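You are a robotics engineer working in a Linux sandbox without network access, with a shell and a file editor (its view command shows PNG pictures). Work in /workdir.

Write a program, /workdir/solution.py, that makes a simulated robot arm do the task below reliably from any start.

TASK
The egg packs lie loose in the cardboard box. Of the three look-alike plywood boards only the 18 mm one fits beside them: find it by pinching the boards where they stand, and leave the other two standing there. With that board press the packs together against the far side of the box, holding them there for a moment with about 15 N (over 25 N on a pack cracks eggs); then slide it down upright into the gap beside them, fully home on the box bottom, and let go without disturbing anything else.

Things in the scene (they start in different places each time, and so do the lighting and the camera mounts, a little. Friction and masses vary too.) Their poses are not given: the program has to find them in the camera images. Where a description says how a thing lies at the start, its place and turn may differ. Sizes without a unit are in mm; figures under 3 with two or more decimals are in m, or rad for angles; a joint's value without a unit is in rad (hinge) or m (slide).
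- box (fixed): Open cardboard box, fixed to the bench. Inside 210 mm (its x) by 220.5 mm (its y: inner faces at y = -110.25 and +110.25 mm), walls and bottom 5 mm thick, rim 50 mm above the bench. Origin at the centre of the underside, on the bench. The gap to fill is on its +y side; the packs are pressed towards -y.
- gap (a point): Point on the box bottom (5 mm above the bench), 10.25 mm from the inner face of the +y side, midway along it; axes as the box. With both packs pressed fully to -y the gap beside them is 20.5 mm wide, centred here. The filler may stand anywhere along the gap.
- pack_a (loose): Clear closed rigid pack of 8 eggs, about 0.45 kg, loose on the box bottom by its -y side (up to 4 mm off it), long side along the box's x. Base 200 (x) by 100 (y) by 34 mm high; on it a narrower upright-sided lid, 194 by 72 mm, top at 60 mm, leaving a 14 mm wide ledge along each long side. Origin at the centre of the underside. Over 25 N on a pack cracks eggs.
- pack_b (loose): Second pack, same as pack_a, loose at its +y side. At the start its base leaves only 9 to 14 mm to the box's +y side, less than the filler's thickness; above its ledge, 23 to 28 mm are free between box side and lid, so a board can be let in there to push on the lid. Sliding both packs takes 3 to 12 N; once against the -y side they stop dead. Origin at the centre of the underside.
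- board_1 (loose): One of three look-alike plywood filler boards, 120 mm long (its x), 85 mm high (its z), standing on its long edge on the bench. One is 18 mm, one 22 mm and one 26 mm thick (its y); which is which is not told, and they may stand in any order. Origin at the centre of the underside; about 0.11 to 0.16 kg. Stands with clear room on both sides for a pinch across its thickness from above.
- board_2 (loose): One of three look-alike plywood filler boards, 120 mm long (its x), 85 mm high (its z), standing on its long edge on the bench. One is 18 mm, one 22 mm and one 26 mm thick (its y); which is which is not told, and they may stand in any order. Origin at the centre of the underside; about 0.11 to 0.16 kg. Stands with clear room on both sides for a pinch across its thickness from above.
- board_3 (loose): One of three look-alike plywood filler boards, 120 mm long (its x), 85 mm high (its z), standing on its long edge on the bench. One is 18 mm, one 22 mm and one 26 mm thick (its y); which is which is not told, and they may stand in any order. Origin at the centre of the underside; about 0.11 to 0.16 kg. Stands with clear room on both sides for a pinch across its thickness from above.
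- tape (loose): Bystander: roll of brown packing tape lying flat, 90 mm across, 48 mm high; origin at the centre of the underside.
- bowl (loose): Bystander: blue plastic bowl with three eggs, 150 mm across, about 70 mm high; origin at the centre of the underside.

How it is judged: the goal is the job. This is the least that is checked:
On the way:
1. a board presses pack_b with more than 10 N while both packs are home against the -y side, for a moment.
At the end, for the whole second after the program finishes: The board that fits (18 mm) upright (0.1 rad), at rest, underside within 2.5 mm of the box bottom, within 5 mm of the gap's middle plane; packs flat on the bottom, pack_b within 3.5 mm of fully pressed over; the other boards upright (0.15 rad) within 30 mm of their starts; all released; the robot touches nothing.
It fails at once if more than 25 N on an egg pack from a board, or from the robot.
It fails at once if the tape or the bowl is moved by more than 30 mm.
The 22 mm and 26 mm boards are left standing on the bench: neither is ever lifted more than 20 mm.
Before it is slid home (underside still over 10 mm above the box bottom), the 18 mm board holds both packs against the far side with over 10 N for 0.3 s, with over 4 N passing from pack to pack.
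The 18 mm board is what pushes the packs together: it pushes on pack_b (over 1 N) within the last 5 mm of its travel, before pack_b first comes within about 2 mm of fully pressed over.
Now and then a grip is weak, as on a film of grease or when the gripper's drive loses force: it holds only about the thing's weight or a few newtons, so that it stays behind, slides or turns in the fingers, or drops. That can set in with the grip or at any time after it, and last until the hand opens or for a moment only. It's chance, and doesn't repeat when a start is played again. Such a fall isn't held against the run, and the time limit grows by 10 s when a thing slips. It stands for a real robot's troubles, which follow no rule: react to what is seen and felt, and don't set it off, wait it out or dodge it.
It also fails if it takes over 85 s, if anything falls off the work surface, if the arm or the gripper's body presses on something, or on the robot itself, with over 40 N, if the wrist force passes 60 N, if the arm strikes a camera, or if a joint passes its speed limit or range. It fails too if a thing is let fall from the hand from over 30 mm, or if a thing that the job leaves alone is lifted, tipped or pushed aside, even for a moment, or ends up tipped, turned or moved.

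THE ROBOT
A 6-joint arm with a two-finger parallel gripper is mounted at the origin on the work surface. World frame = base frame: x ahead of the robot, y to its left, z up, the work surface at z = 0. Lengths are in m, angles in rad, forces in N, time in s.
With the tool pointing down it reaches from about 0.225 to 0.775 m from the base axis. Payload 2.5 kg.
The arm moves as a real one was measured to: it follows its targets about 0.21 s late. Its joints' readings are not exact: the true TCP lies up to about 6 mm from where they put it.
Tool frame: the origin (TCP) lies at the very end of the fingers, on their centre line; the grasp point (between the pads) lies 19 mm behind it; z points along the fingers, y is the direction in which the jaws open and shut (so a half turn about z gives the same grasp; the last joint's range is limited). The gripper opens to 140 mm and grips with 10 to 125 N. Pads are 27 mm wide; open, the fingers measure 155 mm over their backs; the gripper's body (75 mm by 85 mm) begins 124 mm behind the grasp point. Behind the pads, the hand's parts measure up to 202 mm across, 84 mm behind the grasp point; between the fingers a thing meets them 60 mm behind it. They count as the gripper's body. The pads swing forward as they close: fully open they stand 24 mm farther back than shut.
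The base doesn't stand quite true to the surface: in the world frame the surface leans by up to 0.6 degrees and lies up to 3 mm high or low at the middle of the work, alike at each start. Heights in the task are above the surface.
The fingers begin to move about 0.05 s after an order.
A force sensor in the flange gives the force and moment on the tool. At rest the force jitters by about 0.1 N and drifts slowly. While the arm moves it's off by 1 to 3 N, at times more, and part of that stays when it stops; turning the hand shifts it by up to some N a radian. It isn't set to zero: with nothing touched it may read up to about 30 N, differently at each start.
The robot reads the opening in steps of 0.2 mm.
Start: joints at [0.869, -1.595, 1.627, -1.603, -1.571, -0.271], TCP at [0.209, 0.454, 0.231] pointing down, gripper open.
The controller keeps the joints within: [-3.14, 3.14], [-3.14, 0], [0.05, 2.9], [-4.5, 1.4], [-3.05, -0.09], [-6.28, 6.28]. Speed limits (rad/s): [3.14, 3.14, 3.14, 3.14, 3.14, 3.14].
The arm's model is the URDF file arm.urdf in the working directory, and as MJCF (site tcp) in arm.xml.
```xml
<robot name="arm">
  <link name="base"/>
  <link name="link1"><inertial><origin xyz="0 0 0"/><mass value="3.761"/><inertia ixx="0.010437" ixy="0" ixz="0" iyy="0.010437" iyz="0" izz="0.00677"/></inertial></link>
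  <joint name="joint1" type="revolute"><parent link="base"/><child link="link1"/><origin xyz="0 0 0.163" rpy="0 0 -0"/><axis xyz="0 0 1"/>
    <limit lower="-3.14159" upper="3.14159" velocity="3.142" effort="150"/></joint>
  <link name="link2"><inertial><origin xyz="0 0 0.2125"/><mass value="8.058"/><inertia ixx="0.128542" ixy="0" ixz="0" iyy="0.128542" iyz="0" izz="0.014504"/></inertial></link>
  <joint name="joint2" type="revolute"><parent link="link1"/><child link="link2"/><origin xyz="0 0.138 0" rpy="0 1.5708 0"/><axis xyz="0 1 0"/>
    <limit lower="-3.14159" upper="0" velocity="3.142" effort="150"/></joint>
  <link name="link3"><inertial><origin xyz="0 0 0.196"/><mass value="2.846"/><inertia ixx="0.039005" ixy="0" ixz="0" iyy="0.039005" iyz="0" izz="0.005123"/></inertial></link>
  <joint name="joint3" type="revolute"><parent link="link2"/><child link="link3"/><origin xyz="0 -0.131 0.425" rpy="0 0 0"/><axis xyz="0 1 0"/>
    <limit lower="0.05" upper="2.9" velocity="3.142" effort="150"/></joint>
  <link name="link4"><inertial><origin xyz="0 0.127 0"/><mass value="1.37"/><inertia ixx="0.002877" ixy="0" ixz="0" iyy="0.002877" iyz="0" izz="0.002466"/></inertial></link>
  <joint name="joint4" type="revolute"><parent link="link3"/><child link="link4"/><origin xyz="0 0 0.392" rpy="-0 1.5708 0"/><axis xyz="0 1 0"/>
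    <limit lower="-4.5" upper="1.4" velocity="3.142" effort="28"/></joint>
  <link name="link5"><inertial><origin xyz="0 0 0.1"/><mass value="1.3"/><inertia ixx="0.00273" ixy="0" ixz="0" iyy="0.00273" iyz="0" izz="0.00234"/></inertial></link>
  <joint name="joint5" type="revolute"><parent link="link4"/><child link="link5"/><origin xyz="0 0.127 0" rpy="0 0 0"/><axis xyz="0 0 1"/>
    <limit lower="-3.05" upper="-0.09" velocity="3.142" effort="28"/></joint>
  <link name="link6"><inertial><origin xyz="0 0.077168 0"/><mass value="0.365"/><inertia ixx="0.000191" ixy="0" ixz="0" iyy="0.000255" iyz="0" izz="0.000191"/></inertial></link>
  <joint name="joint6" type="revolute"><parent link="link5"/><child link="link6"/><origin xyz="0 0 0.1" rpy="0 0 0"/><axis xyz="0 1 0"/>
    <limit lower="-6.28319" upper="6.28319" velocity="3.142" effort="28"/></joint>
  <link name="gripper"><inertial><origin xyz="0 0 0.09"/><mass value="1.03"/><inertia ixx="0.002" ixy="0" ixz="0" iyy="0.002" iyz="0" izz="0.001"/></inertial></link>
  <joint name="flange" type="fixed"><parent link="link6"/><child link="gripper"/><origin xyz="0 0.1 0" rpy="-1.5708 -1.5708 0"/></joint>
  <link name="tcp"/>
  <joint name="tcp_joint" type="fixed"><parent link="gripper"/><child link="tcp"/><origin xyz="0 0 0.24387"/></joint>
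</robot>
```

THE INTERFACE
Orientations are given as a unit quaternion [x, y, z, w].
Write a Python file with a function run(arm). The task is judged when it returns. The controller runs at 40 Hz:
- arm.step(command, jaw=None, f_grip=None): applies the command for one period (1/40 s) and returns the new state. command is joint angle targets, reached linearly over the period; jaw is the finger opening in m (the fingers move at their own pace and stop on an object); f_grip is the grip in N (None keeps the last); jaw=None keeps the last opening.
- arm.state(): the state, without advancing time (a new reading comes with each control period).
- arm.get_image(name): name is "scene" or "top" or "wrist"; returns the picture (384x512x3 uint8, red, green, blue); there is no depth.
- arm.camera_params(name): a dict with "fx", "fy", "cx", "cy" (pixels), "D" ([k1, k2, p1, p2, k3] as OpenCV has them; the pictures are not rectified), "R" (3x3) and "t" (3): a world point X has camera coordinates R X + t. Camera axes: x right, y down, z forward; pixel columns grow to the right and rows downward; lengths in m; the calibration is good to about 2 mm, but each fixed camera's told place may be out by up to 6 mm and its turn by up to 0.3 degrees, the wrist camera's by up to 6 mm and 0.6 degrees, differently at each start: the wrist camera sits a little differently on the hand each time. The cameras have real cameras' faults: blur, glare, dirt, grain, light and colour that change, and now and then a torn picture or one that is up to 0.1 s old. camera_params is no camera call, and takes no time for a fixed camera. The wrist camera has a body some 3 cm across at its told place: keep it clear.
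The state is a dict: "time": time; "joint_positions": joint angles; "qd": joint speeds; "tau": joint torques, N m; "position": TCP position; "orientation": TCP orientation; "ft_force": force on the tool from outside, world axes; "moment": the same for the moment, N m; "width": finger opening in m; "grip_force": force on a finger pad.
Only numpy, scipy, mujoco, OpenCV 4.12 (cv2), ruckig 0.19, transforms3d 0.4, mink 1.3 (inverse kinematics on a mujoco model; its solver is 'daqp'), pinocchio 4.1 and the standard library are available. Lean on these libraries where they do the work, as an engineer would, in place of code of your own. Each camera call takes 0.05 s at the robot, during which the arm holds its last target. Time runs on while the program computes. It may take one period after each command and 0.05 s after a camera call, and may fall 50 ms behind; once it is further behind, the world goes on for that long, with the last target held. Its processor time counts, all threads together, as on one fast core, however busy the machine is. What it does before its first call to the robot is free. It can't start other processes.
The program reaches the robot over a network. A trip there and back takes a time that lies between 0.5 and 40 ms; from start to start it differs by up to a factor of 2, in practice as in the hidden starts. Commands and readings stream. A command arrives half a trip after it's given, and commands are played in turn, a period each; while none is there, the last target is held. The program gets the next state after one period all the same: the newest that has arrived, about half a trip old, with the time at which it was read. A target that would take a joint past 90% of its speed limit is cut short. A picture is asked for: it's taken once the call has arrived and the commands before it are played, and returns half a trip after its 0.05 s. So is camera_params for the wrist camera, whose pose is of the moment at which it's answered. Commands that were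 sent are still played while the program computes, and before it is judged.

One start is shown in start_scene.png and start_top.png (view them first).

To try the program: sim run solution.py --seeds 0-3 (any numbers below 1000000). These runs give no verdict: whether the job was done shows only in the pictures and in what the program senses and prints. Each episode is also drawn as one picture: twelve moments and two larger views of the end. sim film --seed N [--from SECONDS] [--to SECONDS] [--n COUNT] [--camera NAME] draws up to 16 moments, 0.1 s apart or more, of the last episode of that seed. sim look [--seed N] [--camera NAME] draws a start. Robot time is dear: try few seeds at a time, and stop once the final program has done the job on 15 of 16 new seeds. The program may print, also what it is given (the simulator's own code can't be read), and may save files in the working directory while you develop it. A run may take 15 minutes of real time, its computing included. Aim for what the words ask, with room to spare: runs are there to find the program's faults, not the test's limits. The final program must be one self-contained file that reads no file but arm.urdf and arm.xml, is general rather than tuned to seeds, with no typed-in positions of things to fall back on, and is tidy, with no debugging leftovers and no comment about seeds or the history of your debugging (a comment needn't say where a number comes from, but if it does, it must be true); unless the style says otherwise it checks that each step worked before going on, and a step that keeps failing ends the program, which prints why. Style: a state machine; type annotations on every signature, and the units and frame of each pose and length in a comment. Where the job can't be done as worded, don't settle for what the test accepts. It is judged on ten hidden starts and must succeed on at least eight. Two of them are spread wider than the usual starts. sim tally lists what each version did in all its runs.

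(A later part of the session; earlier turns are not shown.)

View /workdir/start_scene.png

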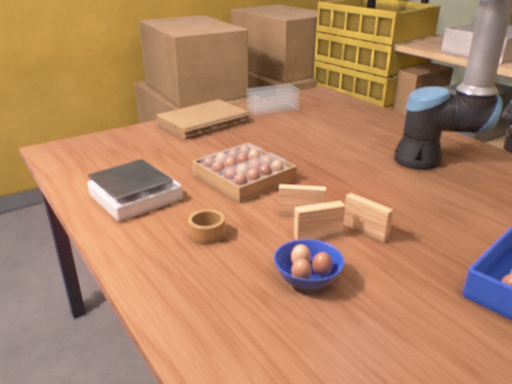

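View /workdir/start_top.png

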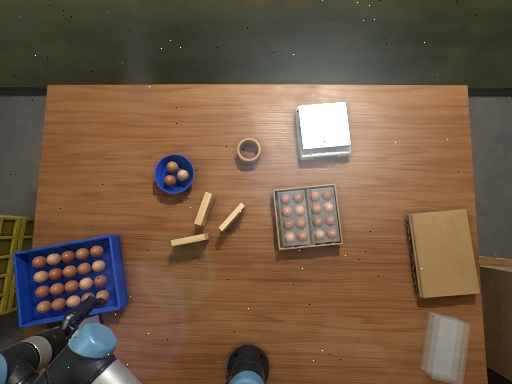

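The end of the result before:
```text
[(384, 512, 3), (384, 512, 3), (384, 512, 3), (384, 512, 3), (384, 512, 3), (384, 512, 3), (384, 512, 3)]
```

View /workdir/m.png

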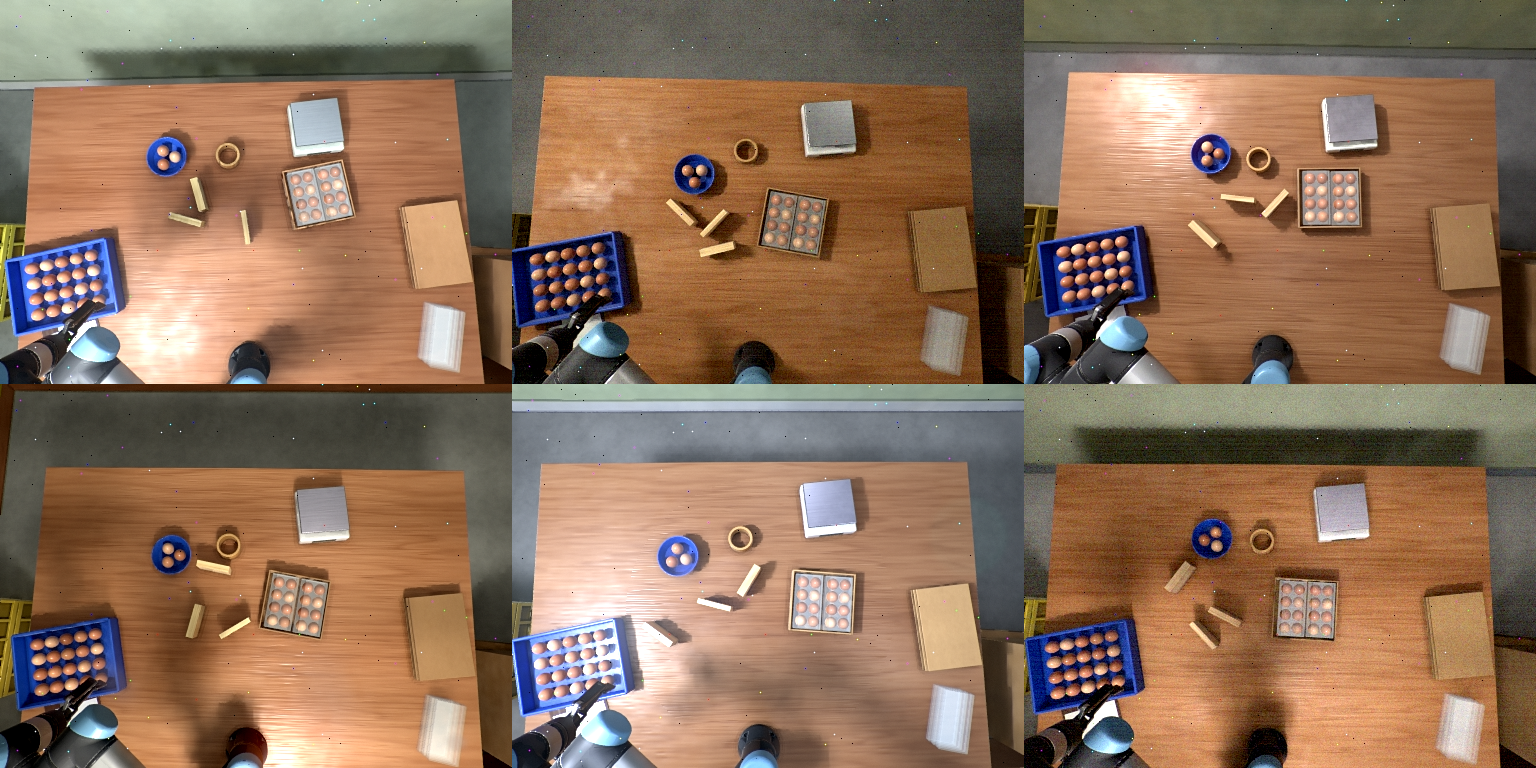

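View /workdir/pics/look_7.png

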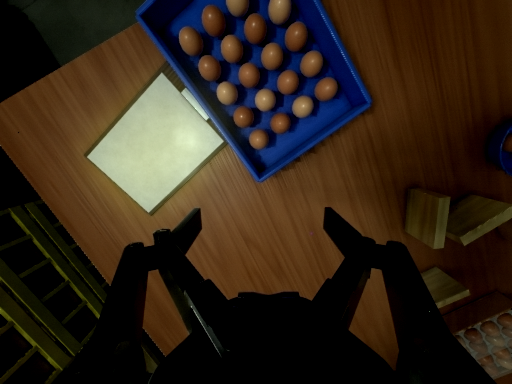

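```bash
cd /workdir; mkdir -p dev data; cat > dev/probe.py <<'E'
import numpy as np, mujoco, pickle, time, cv2
from scipy.spatial.transform import Rotation as Ro
m=mujoco.MjModel.from_xml_path('arm.xml'); d=mujoco.MjData(m)
def fk(q):
    d.qpos[:]=q; mujoco.mj_kinematics(m,d); mujoco.mj_comPos(m,d); return d.site_xpos[0].copy(), d.site_xmat[0].reshape(3,3).copy()
def ik(p,R,q):
    q=np.array(q,float)
    for i in range(100):
        pp,RR=fk(q); e=np.r_[p-pp,Ro.from_matrix(R@RR.T).as_rotvec()]
        J=np.zeros((6,6)); mujoco.mj_jacSite(m,d,J[:3],J[3:],0)
        dq=np.linalg.solve(J,e); q+=dq*min(1,.3/max(1e-9,abs(dq).max()))
        if abs(e).max()<1e-7:break
    return q
def down(a):
    c,s=np.cos(a),np.sin(a); return np.array([[c,s,0],[s,-c,0],[0,0,-1.]])
def run(arm):
    np.set_printoptions(precision=4,suppress=True)
    s=arm.state(); print(s)
    rec=[]; log=[]
    def snap(n):
        im=arm.get_image(n); c=arm.camera_params(n); rec.append((n,im,c,arm.state()))
    for n in ['top','scene','wrist']:
        snap(n); print(n,rec[-1][2])
    q=np.array(s['joint_positions']); p,R=fk(q); print(R)
    c=rec[-1][2]; Rc=np.array(c['R']); C=-Rc.T@np.array(c['t']); print('cam in tool',R.T@(C-p)); print(R.T@Rc.T)
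    a0=np.arctan2(R[1,0],R[0,0]); print(a0)
    for P,a,j in [((.42,.12,.25),a0-0.9,.14),((.42,-.2,.22),a0-0.9,.14),((.42,-.12,.14),a0-0.9,.0),((.42,-.12,.14),a0-.9+1.57,.05)]:
        q1=ik(np.array(P),down(a),q)
        for t in np.linspace(0,1,60):
            u=t**3*(10-15*t+6*t*t); log.append((q+(q1-q)*u,arm.step(q+(q1-q)*u,jaw=j)))
        q=q1
        for t in range(25): log.append((q,arm.step(q)))
        snap('wrist');snap('wrist');snap('top');snap('scene')
    pickle.dump((rec,log),open(f'data/probe_{int(time.time()*10)}.pkl','wb'))
E
sim run dev/probe.py --seeds 1-2; ls data
```

```text
seed 1: ran (11.86 s)
  peaks (forces smoothed over 0.04 s; joint_speed as a share of its limit): {'wrist_N': 1.4, 'joint_speed': 0.6}
  printed:
    {'time': 0.0, 'joint_positions': array([ 0.8687, -1.5945,  1.6272, -1.6035, -1.5708, -0.2713]), 'qd': array([-0.0003,  0.0002, -0.0008, -0.0002,  0.0014,  0.0012]), 'tau': array([  0.1567, -23.0778, -23.659 ,  -2.6317,   0.0246,   0.0203]), 'position': array([0.2088, 0.4543, 0.2312]), 'orientation': array([0.8419, 0.5396, 0.    , 0.    ]), 'ft_force': array([ 0.6239, -4.714 , -2.0429]), 'moment': array([-0.0443,  0.0231, -0.0567]), 'grip_force': 0.0, 'width': 0.14005599999999999}
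    top {'fx': 314.88800000000003, 'fy': 314.472, 'cx': 253.708, 'cy': 192.716, 'D': array([-0.0497,  0.0598, -0.0006,  0.0012, -0.021 ]), 'R': array([[-0.0201, -0.9998, -0.0052],
           [-0.9929,  0.0205, -0.117 ],
           [ 0.1171,  0.0028, -0.9931]]), 't': array([-0.009 ,  0.6175,  1.1284])}
    scene {'fx': 484.64, 'fy': 484.64, 'cx': 251.66, 'cy': 201.02, 'D': array([0.0078, 0.    , 0.    , 0.    , 0.    ]), 'R': array([[-0.8315,  0.5556,  0.0035],
           [ 0.2678,  0.4062, -0.8737],
           [-0.4868, -0.7255, -0.4865]]), 't': array([ 0.5126, -0.1398,  1.5709])}
    wrist {'fx': 186.02174629324546, 'fy': 185.8635914332784, 'cx': 257.6825370675453, 'cy': 188.58362438220757, 'D': array([0., 0., 0., 0., 0.]), 'R': array([[ 0.9087, -0.4175, -0.0001],
           [-0.4047, -0.881 ,  0.2451],
           [-0.1024, -0.2227, -0.9695]]), 't': array([0.0091, 0.4529, 0.5836])}
    [[ 0.4176  0.9086  0.    ]
     [ 0.9086 -0.4176 -0.    ]
     [-0.      0.     -1.    ]]
    cam in tool [ 0.0822 -0.0091 -0.2236]
    [[ 0.0001 -0.9695 -0.2451]
     [ 1.      0.0002 -0.    ]
     [ 0.0001 -0.2451  0.9695]]
    1.140003673206072
seed 2: ran (11.41 s)
  peaks (forces smoothed over 0.04 s; joint_speed as a share of its limit): {'wrist_N': 1.4, 'joint_speed': 0.6}
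  printed:
    {'time': 0.0, 'joint_positions': array([ 0.8687, -1.5945,  1.6272, -1.6035, -1.5708, -0.2713]), 'qd': array([-0.0005, -0.0006,  0.001 ,  0.0004,  0.0008, -0.0008]), 'tau': array([  0.152 , -23.097 , -23.6707,  -2.6354,   0.0025,  -0.0157]), 'position': array([0.2088, 0.4543, 0.2312]), 'orientation': array([ 0.8419,  0.5396, -0.    ,  0.    ]), 'ft_force': array([-0.1978, -1.6263, -6.8352]), 'moment': array([ 0.0647,  0.0905, -0.0225]), 'grip_force': 0.0, 'width': 0.14005599999999999}
    top {'fx': 314.88800000000003, 'fy': 314.472, 'cx': 253.708, 'cy': 192.716, 'D': array([-0.0497,  0.0598, -0.0006,  0.0012, -0.021 ]), 'R': array([[ 0.0144, -0.9996,  0.0243],
           [-0.9935, -0.0171, -0.1122],
           [ 0.1125, -0.0225, -0.9934]]), 't': array([-0.0441,  0.6233,  1.1347])}
    scene {'fx': 484.64, 'fy': 484.64, 'cx': 251.66, 'cy': 201.02, 'D': array([0.0078, 0.    , 0.    , 0.    , 0.    ]), 'R': array([[-0.8341,  0.551 , -0.0263],
           [ 0.2878,  0.394 , -0.8729],
           [-0.4706, -0.7356, -0.4872]]), 't': array([ 0.5382, -0.1481,  1.6005])}
    wrist {'fx': 186.02174629324546, 'fy': 185.8635914332784, 'cx': 257.6825370675453, 'cy': 188.58362438220757, 'D': array([0., 0., 0., 0., 0.]), 'R': array([[ 0.9087, -0.4175, -0.0001],
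           [-0.4047, -0.881 ,  0.2451],
           [-0.1024, -0.2227, -0.9695]]), 't': array([0.0091, 0.4529, 0.5836])}
    [[ 0.4176  0.9086  0.    ]
     [ 0.9086 -0.4176 -0.    ]
     [-0.      0.     -1.    ]]
    cam in tool [ 0.0822 -0.0091 -0.2236]
    [[ 0.0001 -0.9695 -0.2451]
     [ 1.      0.0002 -0.0001]
     [ 0.0001 -0.2451  0.9695]]
    1.1400036732227432
seed 1 drawn, picture: /workdir/pics/film_2_1.png
seed 2 drawn, picture: /workdir/pics/film_2_2.png
2 run
probe_17992216122.pkl
probe_17992216128.pkl
```

```bash
cd /workdir; python -c "
import cv2,numpy as np,pickle,glob
rows=[]
for f in sorted(glob.glob('data/probe*')):
    rec,log=pickle.load(open(f,'rb'))
    w=[r[1][:,:,::-1] for r in rec if r[0]=='wrist'][1::2]
    rows.append(np.hstack(w))
cv2.imwrite('m.png',np.vstack(rows))
np.set_printoptions(precision=4,suppress=True,linewidth=200)
for q,s in log[::4]: print(round(s['time'],3),(s['joint_positions']-q),s['ft_force'],s['moment'],round(s['width'],4),s['grip_force'])
"
```

View /workdir/m.png

View /workdir/pics/film_2_1.png

```text
0.317 [0. 0. 0. 0. 0. 0.] [ 0.5872 -4.7211 -1.9368] [-0.0563  0.0226 -0.0596] 0.1401 0.0
0.417 [ 0.0025  0.0005 -0.0003 -0.0002 -0.      0.    ] [ 0.9976 -4.3443 -2.2741] [-0.0581  0.0239 -0.0623] 0.1401 0.0
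0.517 [ 0.0178  0.0031 -0.0018 -0.0013  0.      0.    ] [-0.0831 -4.3997 -1.9794] [-0.0241  0.0395 -0.057 ] 0.1401 0.0
0.617 [ 0.0503  0.0087 -0.0051 -0.0036  0.0001  0.0001] [-0.1286 -4.1194 -2.2005] [ 0.0006  0.0985 -0.0636] 0.1401 0.0
0.717 [ 0.0961  0.0166 -0.0097 -0.0069  0.0001  0.0002] [-0.5171 -3.9152 -3.1662] [ 0.0372  0.1536 -0.0534] 0.1401 0.0
0.817 [ 0.1474  0.0255 -0.0148 -0.0106  0.0002  0.0003] [-1.1235 -2.8456 -2.8193] [ 0.0753  0.1723 -0.049 ] 0.1401 0.0
0.917 [ 0.196   0.0339 -0.0197 -0.0141  0.0002  0.0005] [-1.8749 -3.4497 -2.6893] [ 0.0906  0.1503 -0.053 ] 0.1401 0.0
1.017 [ 0.235   0.0406 -0.0236 -0.0169  0.0001  0.0006] [-0.7671 -4.7227 -1.2547] [ 0.0999  0.1048 -0.0642] 0.1401 0.0
1.117 [ 0.2592  0.0449 -0.0261 -0.0187  0.0001  0.0006] [-2.1214 -4.7102 -2.6689] [ 0.0798  0.0379 -0.0643] 0.1401 0.0
1.217 [ 0.2655  0.0461 -0.0268 -0.0192  0.0001  0.0006] [-1.3197 -4.4446 -2.3974] [ 0.0457 -0.0314 -0.0697] 0.1401 0.0
1.317 [ 0.2531  0.044  -0.0255 -0.0184 -0.      0.0006] [-1.4254 -5.6779 -0.3088] [-0.0222 -0.0829 -0.0769] 0.1401 0.0
1.417 [ 0.2235  0.0389 -0.0226 -0.0162 -0.      0.0005] [-0.7846 -5.8609 -2.242 ] [-0.0929 -0.0708 -0.0748] 0.1401 0.0
1.517 [ 0.1802  0.0314 -0.0182 -0.0131 -0.0001  0.0004] [-2.5831 -7.2332 -1.4844] [-0.1649 -0.0616 -0.0911] 0.1401 0.0
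1.617 [ 0.1292  0.0225 -0.0131 -0.0095 -0.0001  0.0003] [-4.4871 -4.5652 -3.2003] [-0.2003 -0.0332 -0.0871] 0.1401 0.0
1.717 [ 0.0787  0.0138 -0.008  -0.0058 -0.0002  0.0002] [-4.6851 -7.077  -2.2962] [-0.2158  0.0047 -0.0974] 0.1401 0.0
1.817 [ 0.039   0.0069 -0.004  -0.0029 -0.0001  0.0001] [-4.3998 -5.8117 -1.5979] [-0.1994  0.0269 -0.0994] 0.1401 0.0
1.917 [ 0.0168  0.003  -0.0017 -0.0013 -0.0001  0.0001] [-4.6206 -6.1506 -1.5913] [-0.141   0.0323 -0.0923] 0.1401 0.0
2.017 [ 0.0068  0.0012 -0.0007 -0.0006 -0.0001  0.    ] [-4.7827 -5.3613 -1.8867] [-0.0897  0.0442 -0.0931] 0.1401 0.0
2.117 [ 0.0027  0.0005 -0.0003 -0.0002 -0.      0.    ] [-4.8302 -5.4773 -2.3648] [-0.0568  0.0575 -0.0839] 0.1401 0.0
2.217 [ 0.0011  0.0002 -0.0001 -0.0001  0.     -0.    ] [-4.8826 -5.8123 -2.5148] [-0.0501  0.0577 -0.091 ] 0.1401 0.0
2.317 [ 0.0004  0.0001 -0.0001 -0.     -0.      0.    ] [-4.6259 -4.9701 -2.1596] [-0.039   0.0532 -0.0973] 0.1401 0.0
2.417 [ 0.0002  0.     -0.     -0.      0.     -0.    ] [-4.8204 -5.2334 -2.2905] [-0.0384  0.0567 -0.0952] 0.1401 0.0
2.95 [ 0.0009 -0.0001 -0.      0.0001 -0.      0.0008] [-4.7681 -5.0851 -2.57  ] [-0.0444  0.0565 -0.087 ] 0.1401 0.0
3.05 [ 0.0097 -0.001  -0.0002  0.0012 -0.      0.0097] [-4.9844 -5.1348 -2.3476] [-0.0276  0.0667 -0.0899] 0.1401 0.0
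3.15 [ 0.0317 -0.0033 -0.0007  0.004   0.      0.0316] [-4.8132 -4.6413 -2.0322] [ 0.0121  0.0702 -0.0872] 0.1401 0.0
3.25 [ 0.0653 -0.0067 -0.0015  0.0081  0.0001  0.065 ] [-4.4589 -4.0069 -2.7587] [ 0.0689  0.0907 -0.0866] 0.1401 0.0
3.35 [ 0.1048 -0.0108 -0.0024  0.013   0.0001  0.1043] [-6.0981 -5.2796 -2.1949] [ 0.0963  0.0958 -0.0944] 0.1401 0.0
3.45 [ 0.1438 -0.0148 -0.0033  0.0179  0.0001  0.1432] [-5.2485 -3.8277 -1.1751] [ 0.1123  0.0797 -0.1043] 0.1401 0.0
3.55 [ 0.1765 -0.018  -0.004   0.022   0.0001  0.1759] [-5.1119 -3.7159 -2.7352] [ 0.0966  0.0567 -0.0876] 0.1401 0.0
3.65 [ 0.1985 -0.0203 -0.0046  0.0247  0.0001  0.1979] [-4.6779 -4.3762 -3.6764] [ 0.0695  0.0219 -0.0893] 0.1401 0.0
3.75 [ 0.2071 -0.0211 -0.0047  0.0258  0.0001  0.2067] [-2.2595 -4.4963 -2.2402] [ 0.0238  0.0021 -0.0878] 0.1401 0.0
3.85 [ 0.2011 -0.0204 -0.0046  0.025   0.      0.2009] [-3.5685 -4.5593 -3.1847] [-0.0418 -0.0092 -0.1053] 0.1401 0.0
3.95 [ 0.1812 -0.0184 -0.0041  0.0226 -0.      0.1812] [-6.3463 -6.2945 -5.0796] [-0.1014  0.0038 -0.0901] 0.1401 0.0
4.05 [ 0.1497 -0.0151 -0.0034  0.0186 -0.      0.1499] [-4.3371 -4.9263 -1.7737] [-0.1545  0.0179 -0.0928] 0.1401 0.0
4.15 [ 0.1109 -0.0111 -0.0025  0.0138 -0.0001  0.1113] [-4.2223 -6.8149 -1.5228] [-0.1953  0.0508 -0.0841] 0.1401 0.0
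4.25 [ 0.0707 -0.0071 -0.0016  0.0088 -0.0001  0.0713] [-4.9825 -7.4726 -2.6021] [-0.2068  0.0783 -0.0911] 0.1401 0.0
4.35 [ 0.0368 -0.0036 -0.0008  0.0046 -0.0001  0.0374] [-4.938  -6.3162 -1.6054] [-0.1916  0.1018 -0.0894] 0.1401 0.0
4.45 [ 0.0163 -0.0015 -0.0004  0.0021 -0.0001  0.0169] [-5.2027 -6.4188 -1.8643] [-0.1552  0.0902 -0.097 ] 0.1401 0.0
4.55 [ 0.0067 -0.0006 -0.0002  0.0009 -0.0001  0.0071] [-4.2997 -5.5318 -1.9451] [-0.0967  0.0814 -0.0908] 0.1401 0.0
4.65 [ 0.0026 -0.0002 -0.0001  0.0003 -0.      0.0029] [-4.6166 -6.0653 -1.6963] [-0.0726  0.0645 -0.0923] 0.1401 0.0
4.75 [ 0.001  -0.0001 -0.      0.0001 -0.      0.0011] [-4.6026 -5.0068 -1.8913] [-0.0604  0.057  -0.0989] 0.1401 0.0
4.85 [ 0.0004 -0.     -0.      0.0001  0.      0.0005] [-4.4198 -5.1608 -1.9932] [-0.0557  0.0597 -0.0953] 0.1401 0.0
4.95 [ 0.0002 -0.     -0.      0.     -0.      0.0002] [-4.6238 -5.5551 -1.8341] [-0.0504  0.0579 -0.087 ] 0.1401 0.0
5.483 [-0.      0.     -0.0001  0.0001  0.     -0.    ] [-4.7259 -4.965  -2.0708] [-0.0511  0.0546 -0.0867] 0.1401 0.0
5.583 [-0.0013  0.0004 -0.0022  0.0018 -0.     -0.0013] [-4.916  -5.2248 -1.9144] [-0.0675  0.0449 -0.0871] 0.1218 0.0
5.683 [-0.0051  0.0015 -0.0086  0.0071 -0.     -0.0052] [-4.7371 -5.4873 -2.055 ] [-0.0727  0.0474 -0.0911] 0.0969 0.0
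5.783 [-0.0117  0.0033 -0.0194  0.016  -0.     -0.0116] [-4.5205 -5.738  -1.9999] [-0.0845  0.0512 -0.095 ] 0.0717 0.0
5.883 [-0.0197  0.0056 -0.0326  0.0269 -0.     -0.0196] [-5.1243 -5.7761 -2.0116] [-0.0748  0.0656 -0.0977] 0.0468 0.0
5.983 [-0.028   0.0079 -0.0464  0.0382 -0.     -0.0279] [-6.1769 -6.6922 -1.7542] [-0.0881  0.0633 -0.1037] 0.0217 0.0
6.083 [-0.0353  0.01   -0.0583  0.0481 -0.     -0.0351] [-3.9485 -6.5374 -1.092 ] [-0.0936  0.0425 -0.0982] 0.0005 0.0
6.183 [-0.0405  0.0115 -0.067   0.0553 -0.     -0.0403] [-4.8133 -6.0034 -1.4341] [-0.0766  0.0527 -0.0989] 0.0 0.0
6.283 [-0.043   0.0122 -0.0711  0.0588 -0.     -0.0429] [-4.7833 -5.9189 -2.1431] [-0.0679  0.0574 -0.0939] 0.0 0.0
6.383 [-0.0425  0.0121 -0.0703  0.0582 -0.     -0.0424] [-5.3228 -5.6451 -2.1483] [-0.0696  0.0452 -0.1005] 0.0 0.0
6.483 [-0.039   0.0111 -0.0646  0.0535  0.     -0.039 ] [-4.3366 -6.1151 -2.6801] [-0.0419  0.0492 -0.1071] 0.0 0.0
6.583 [-0.033   0.0094 -0.0547  0.0454  0.     -0.0331] [-5.1971 -5.7013 -1.497 ] [-0.0358  0.0483 -0.1005] 0.0 0.0
6.683 [-0.0252  0.0072 -0.0418  0.0347  0.     -0.0253] [-5.6565 -6.3999 -2.2769] [-0.0196  0.0524 -0.1011] 0.0 0.0
6.783 [-0.0167  0.0048 -0.0278  0.0232  0.     -0.0169] [-5.3518 -5.3076 -2.4497] [-0.0126  0.0546 -0.1029] 0.0 0.0
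6.883 [-0.0092  0.0026 -0.0153  0.0129  0.     -0.0094] [-4.4821 -5.2531 -2.3588] [-0.0149  0.0582 -0.1034] 0.0 0.0
6.983 [-0.0042  0.0012 -0.0071  0.006   0.     -0.0043] [-4.5802 -5.7162 -2.1548] [-0.0263  0.0505 -0.0946] 0.0 0.0
7.083 [-0.0017  0.0005 -0.0029  0.0026  0.     -0.0018] [-4.6349 -5.9828 -1.5115] [-0.0427  0.0507 -0.0997] 0.0 0.0
7.183 [-0.0007  0.0002 -0.0012  0.001   0.     -0.0007] [-5.1464 -6.1389 -2.1728] [-0.052   0.0556 -0.0999] 0.0 0.0
7.283 [-0.0003  0.0001 -0.0005  0.0004  0.     -0.0003] [-4.5447 -6.1262 -1.9211] [-0.0452  0.0551 -0.0945] 0.0 0.0
7.383 [-0.0001  0.0001 -0.0002  0.0002  0.     -0.0001] [-4.8536 -5.9668 -1.7041] [-0.0505  0.0595 -0.0972] 0.0 0.0
7.483 [-0.      0.     -0.0001  0.0001 -0.     -0.    ] [-4.9566 -5.9271 -1.7641] [-0.0522  0.0545 -0.1077] 0.0 0.0
8.025 [-0.     -0.     -0.     -0.      0.      0.0001] [-5.1531 -5.8898 -1.9349] [-0.0493  0.049  -0.1015] 0.0 0.0
8.125 [-0.      0.     -0.      0.      0.      0.0084] [-4.5059 -6.1141 -1.7828] [-0.0552  0.0465 -0.1006] 0.012 0.0
8.225 [-0.     -0.      0.     -0.     -0.      0.0424] [-5.1964 -6.2366 -1.5226] [-0.0566  0.0562 -0.1103] 0.0368 0.0
8.325 [ 0.      0.      0.     -0.      0.      0.1054] [-4.8824 -5.8469 -1.6713] [-0.0577  0.053  -0.1048] 0.05 0.0
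8.425 [-0.      0.      0.     -0.     -0.      0.1883] [-4.6597 -6.17   -1.9073] [-0.0617  0.0534 -0.0988] 0.05 0.0
8.525 [-0.      0.      0.      0.     -0.      0.2773] [-4.36   -5.8222 -2.3143] [-0.0486  0.0513 -0.0971] 0.05 0.0
8.625 [-0.      0.      0.     -0.     -0.      0.3586] [-2.9976 -5.4699 -1.9118] [-0.06    0.0456 -0.0858] 0.05 0.0
8.725 [-0.     -0.     -0.      0.     -0.      0.4208] [-2.3388 -6.0301 -2.3978] [-0.0622  0.0392 -0.094 ] 0.05 0.0
8.825 [-0.      0.      0.      0.      0.      0.4557] [-1.3683 -6.9655 -1.9641] [-0.059   0.0365 -0.0817] 0.05 0.0
8.925 [ 0.     0.     0.     0.    -0.     0.459] [-1.4136 -5.2226 -2.663 ] [-0.0726  0.027  -0.0741] 0.05 0.0
9.025 [-0.      0.     -0.      0.      0.      0.4301] [ 0.5369 -5.7656 -2.5202] [-0.0756  0.0183 -0.0697] 0.05 0.0
9.125 [ 0.     -0.      0.     -0.     -0.      0.3724] [ 0.9491 -3.778  -1.2992] [-0.0711  0.     -0.0506] 0.05 0.0
9.225 [-0.    -0.     0.     0.    -0.     0.293] [ 3.3442 -3.0444 -1.641 ] [-0.0722  0.0012 -0.0535] 0.05 0.0
9.325 [-0.      0.     -0.      0.      0.      0.2033] [ 2.2484 -2.5109 -1.5468] [-0.0639 -0.0093 -0.0426] 0.05 0.0
9.425 [-0.     -0.      0.     -0.      0.      0.1184] [ 2.6317 -1.7343 -2.2005] [-0.0763 -0.0163 -0.0513] 0.05 0.0
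9.525 [-0.      0.      0.      0.     -0.      0.0568] [ 2.6479 -1.6389 -2.0065] [-0.0592 -0.0204 -0.0493] 0.05 0.0
9.625 [-0.      0.     -0.     -0.     -0.      0.0245] [ 3.1205 -1.5895 -1.2898] [-0.0622 -0.016  -0.0515] 0.05 0.0
9.725 [-0.      0.      0.     -0.     -0.      0.0101] [ 3.521  -1.5201 -1.8035] [-0.0523 -0.018  -0.0494] 0.05 0.0
9.825 [-0.     0.    -0.     0.    -0.     0.004] [ 2.8894 -1.2184 -1.6103] [-0.0594 -0.0129 -0.0494] 0.05 0.0
9.925 [-0.      0.     -0.      0.     -0.      0.0016] [ 2.7655 -1.1723 -1.6323] [-0.0605 -0.016  -0.0494] 0.05 0.0
10.025 [-0.      0.     -0.      0.     -0.      0.0006] [ 2.7838 -1.2867 -1.875 ] [-0.0553 -0.0112 -0.0464] 0.05 0.0
```

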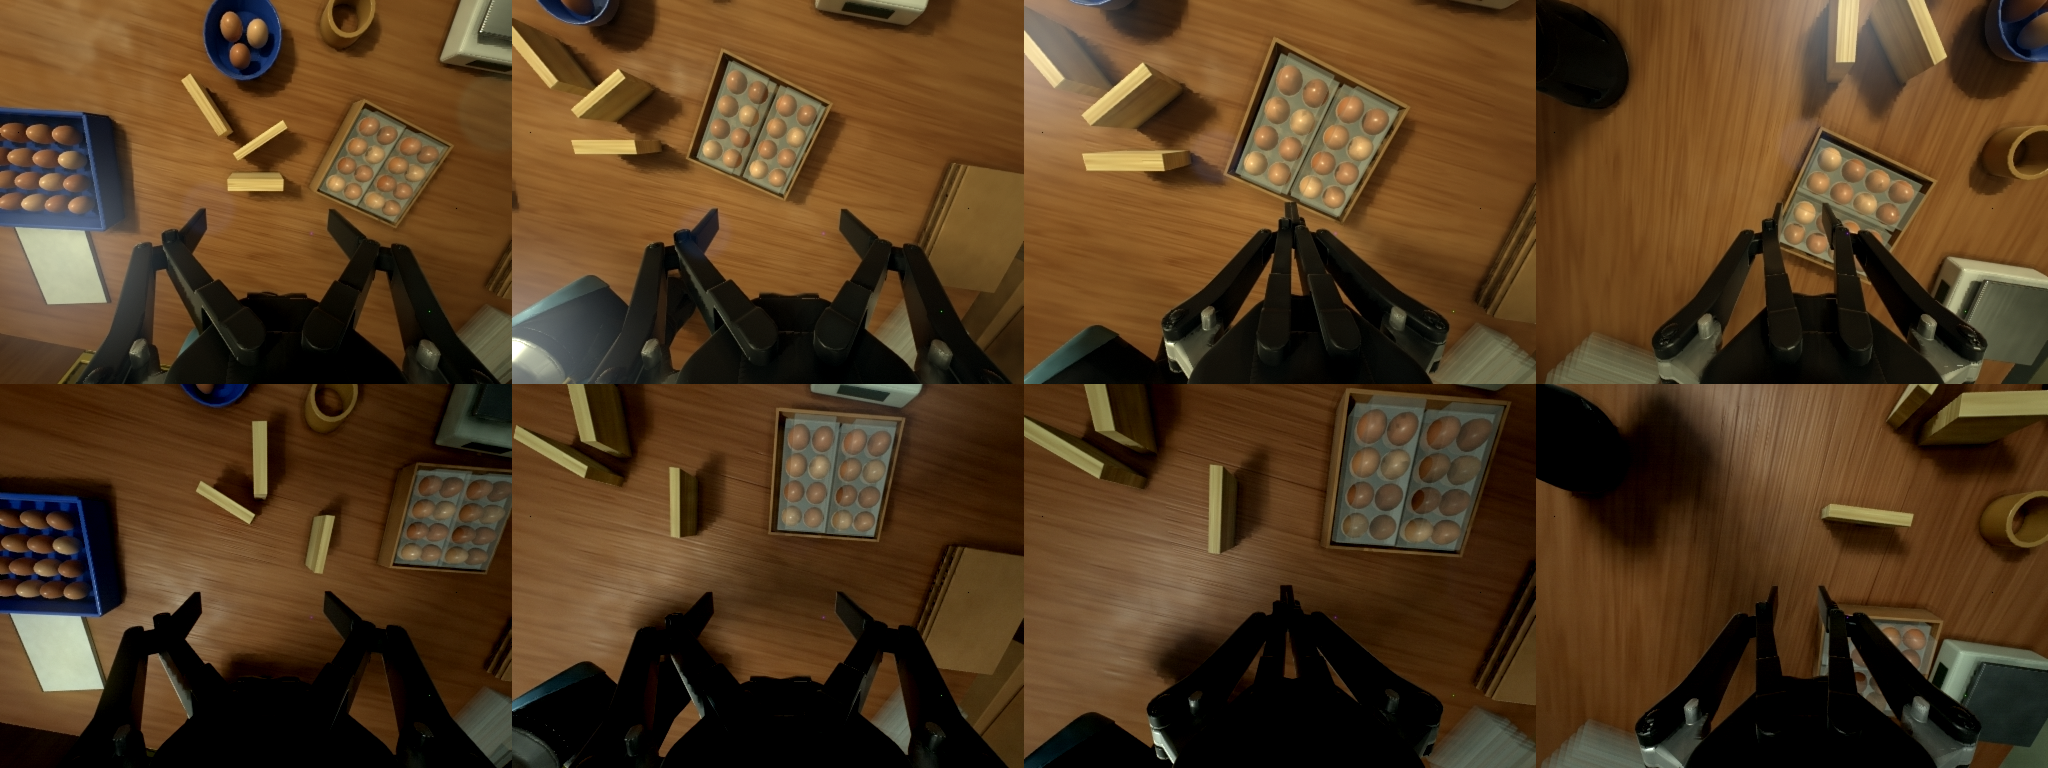

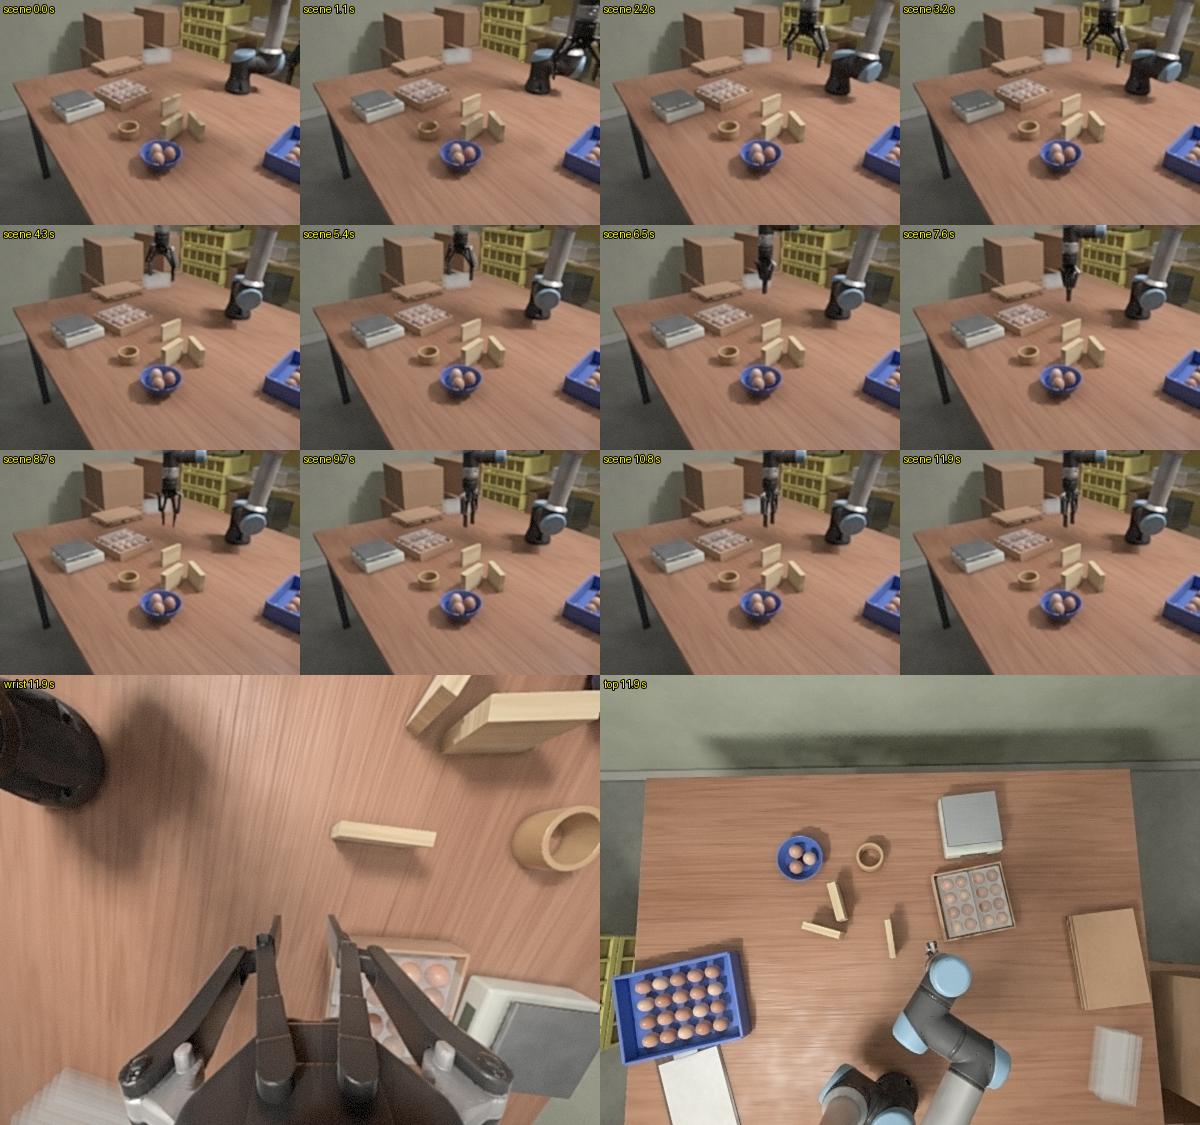

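```bash
cd /workdir; rm pics/look_*; for s in $(seq 10 39); do sim look --seed $s --camera top; done | awk '{print $2}' > l.txt; python -c "
import cv2,numpy as np
ims=[cv2.imread(f.strip())[80:320,90:400] for f in open('l.txt')]
cv2.imwrite('m.png',np.vstack([np.hstack(ims[i:i+6]) for i in range(0,30,6)]))"; sim tally
```

View /workdir/m.png

```text
version 1, dev/probe.py: 2 runs, on seeds 1-2; peak wrist force 1 N, highest fall 0 mm, largest shift of a thing to be left alone 0 mm
The program as it stands hasn't run.
```

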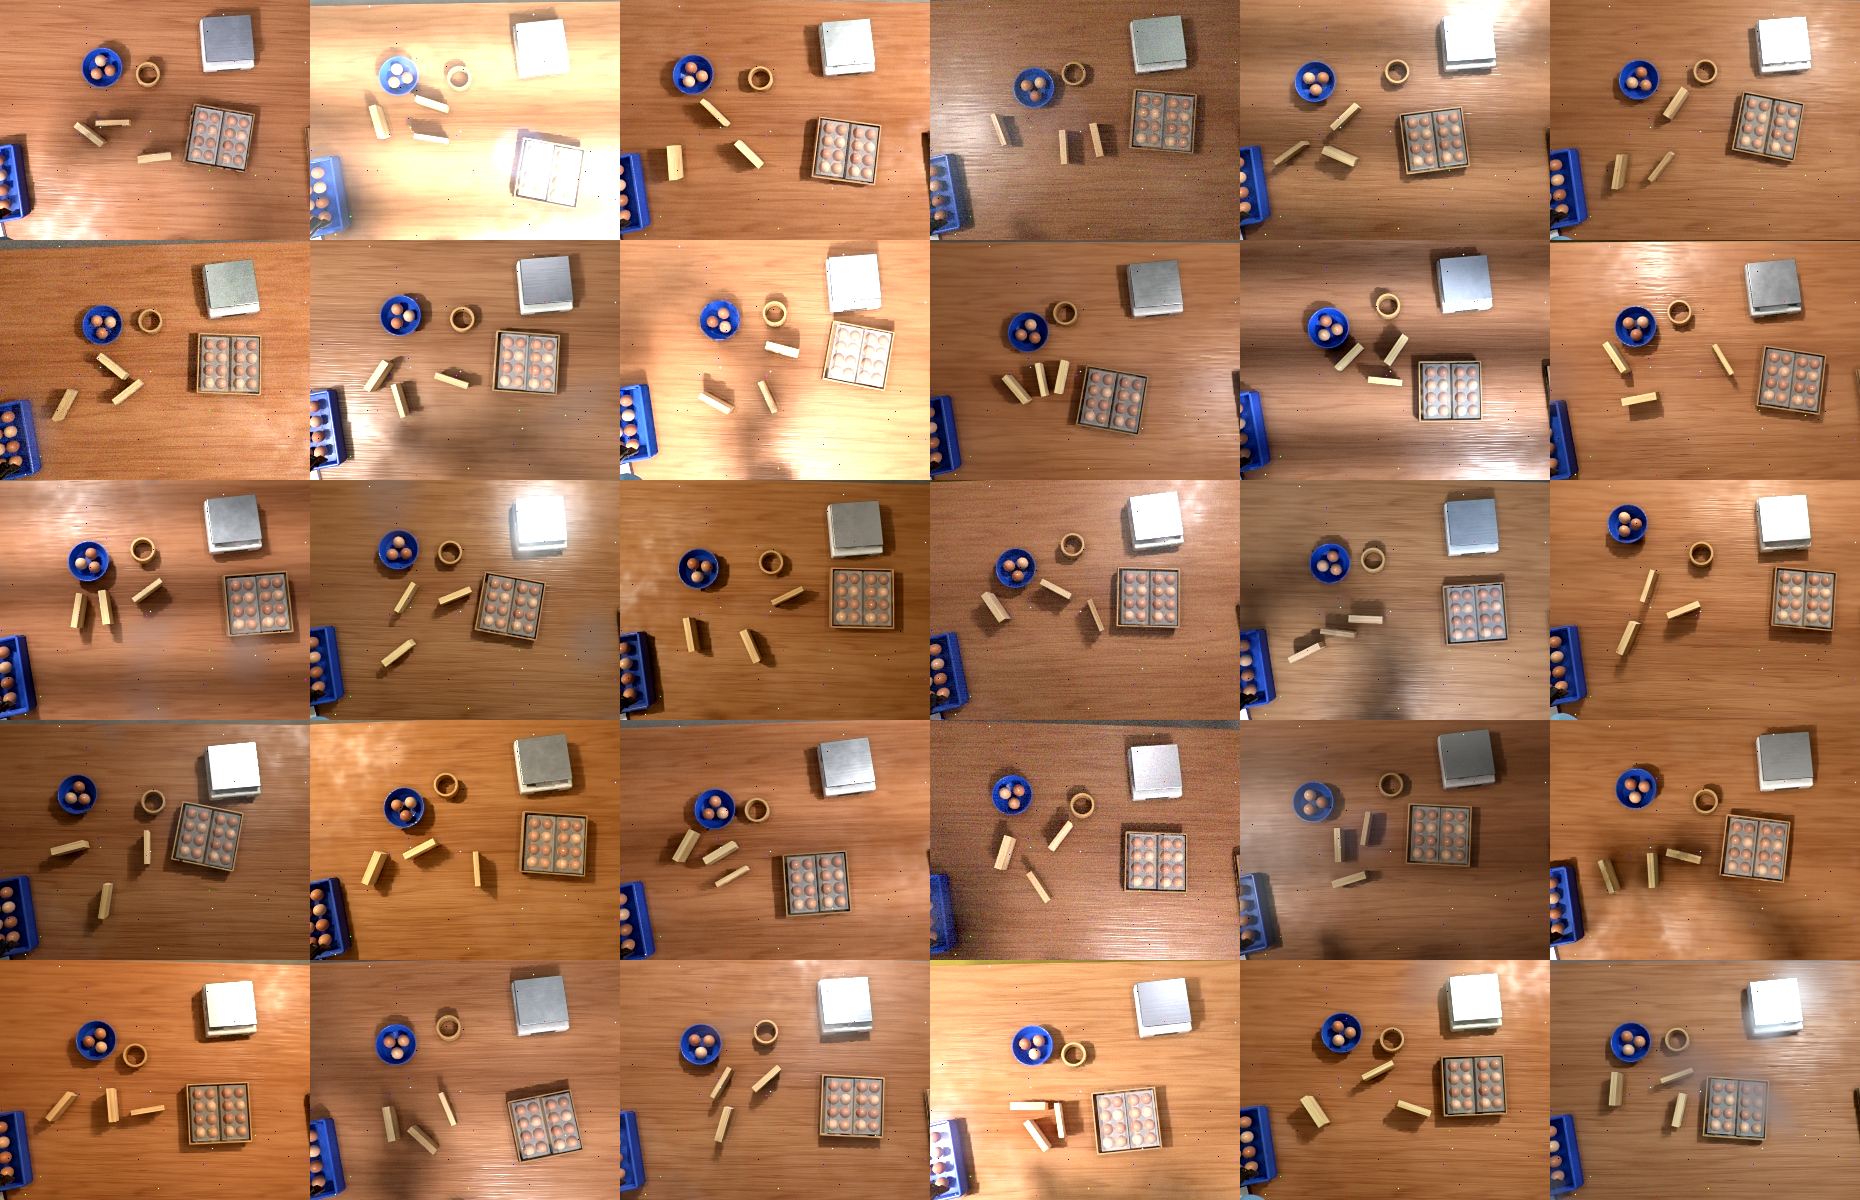

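```bash
cd /workdir; python - <<'E'
s=open('dev/probe.py').read()
s=s[:s.index('def run')]+'''def run(arm):
    s=arm.state(); rec=[]
    def snap(n):
        im=arm.get_image(n); c=arm.camera_params(n); rec.append((n,im,c,arm.state()))
    for n in ['top','top','scene']: snap(n)
    q=np.array(s['joint_positions'])
    for P,a,n in [((.36,.16,.30),0,50),((.36,-.18,.30),0,40),((.42,-.15,.15),0,30),((.55,-.05,.17),1.57,45),((.6,.16,.17),3.14,50)]:
        q1=ik(np.array(P),down(a),q)
        for t in np.linspace(0,1,n):
            u=t**3*(10-15*t+6*t*t); arm.step(q+(q1-q)*u,jaw=.05)
        q=q1
        for t in range(22): arm.step(q)
        snap('wrist');snap('wrist')
    pickle.dump(rec,open(f'data/sv_{int(time.time()*1000)}.pkl','wb'))
'''
open('dev/survey.py','w').write(s)
E
for s in 11 18 14 19 26 32 37 13; do sim run dev/survey.py --seeds $s | head -1; mv data/sv_* data/s$s.pkl; done
python -c "
import cv2,numpy as np,pickle,glob
rows=[]
for f in sorted(glob.glob('data/s*.pkl')):
    rec=pickle.load(open(f,'rb'))
    w=[r[1][:260,:,::-1] for r in rec if r[0]=='wrist'][1::2]
    rows.append(np.hstack([w[0],w[2],w[3],w[4]]))
cv2.imwrite('m.png',np.vstack(rows))"
```

View /workdir/m.png

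```text
seed 11: ran (10.87 s)
seed 18: ran (10.69 s)
seed 14: ran (10.8 s)
seed 19: ran (10.79 s)
seed 26: ran (10.93 s)
seed 32: ran (10.71 s)
seed 37: ran (10.81 s)
seed 13: ran (11.02 s)
```

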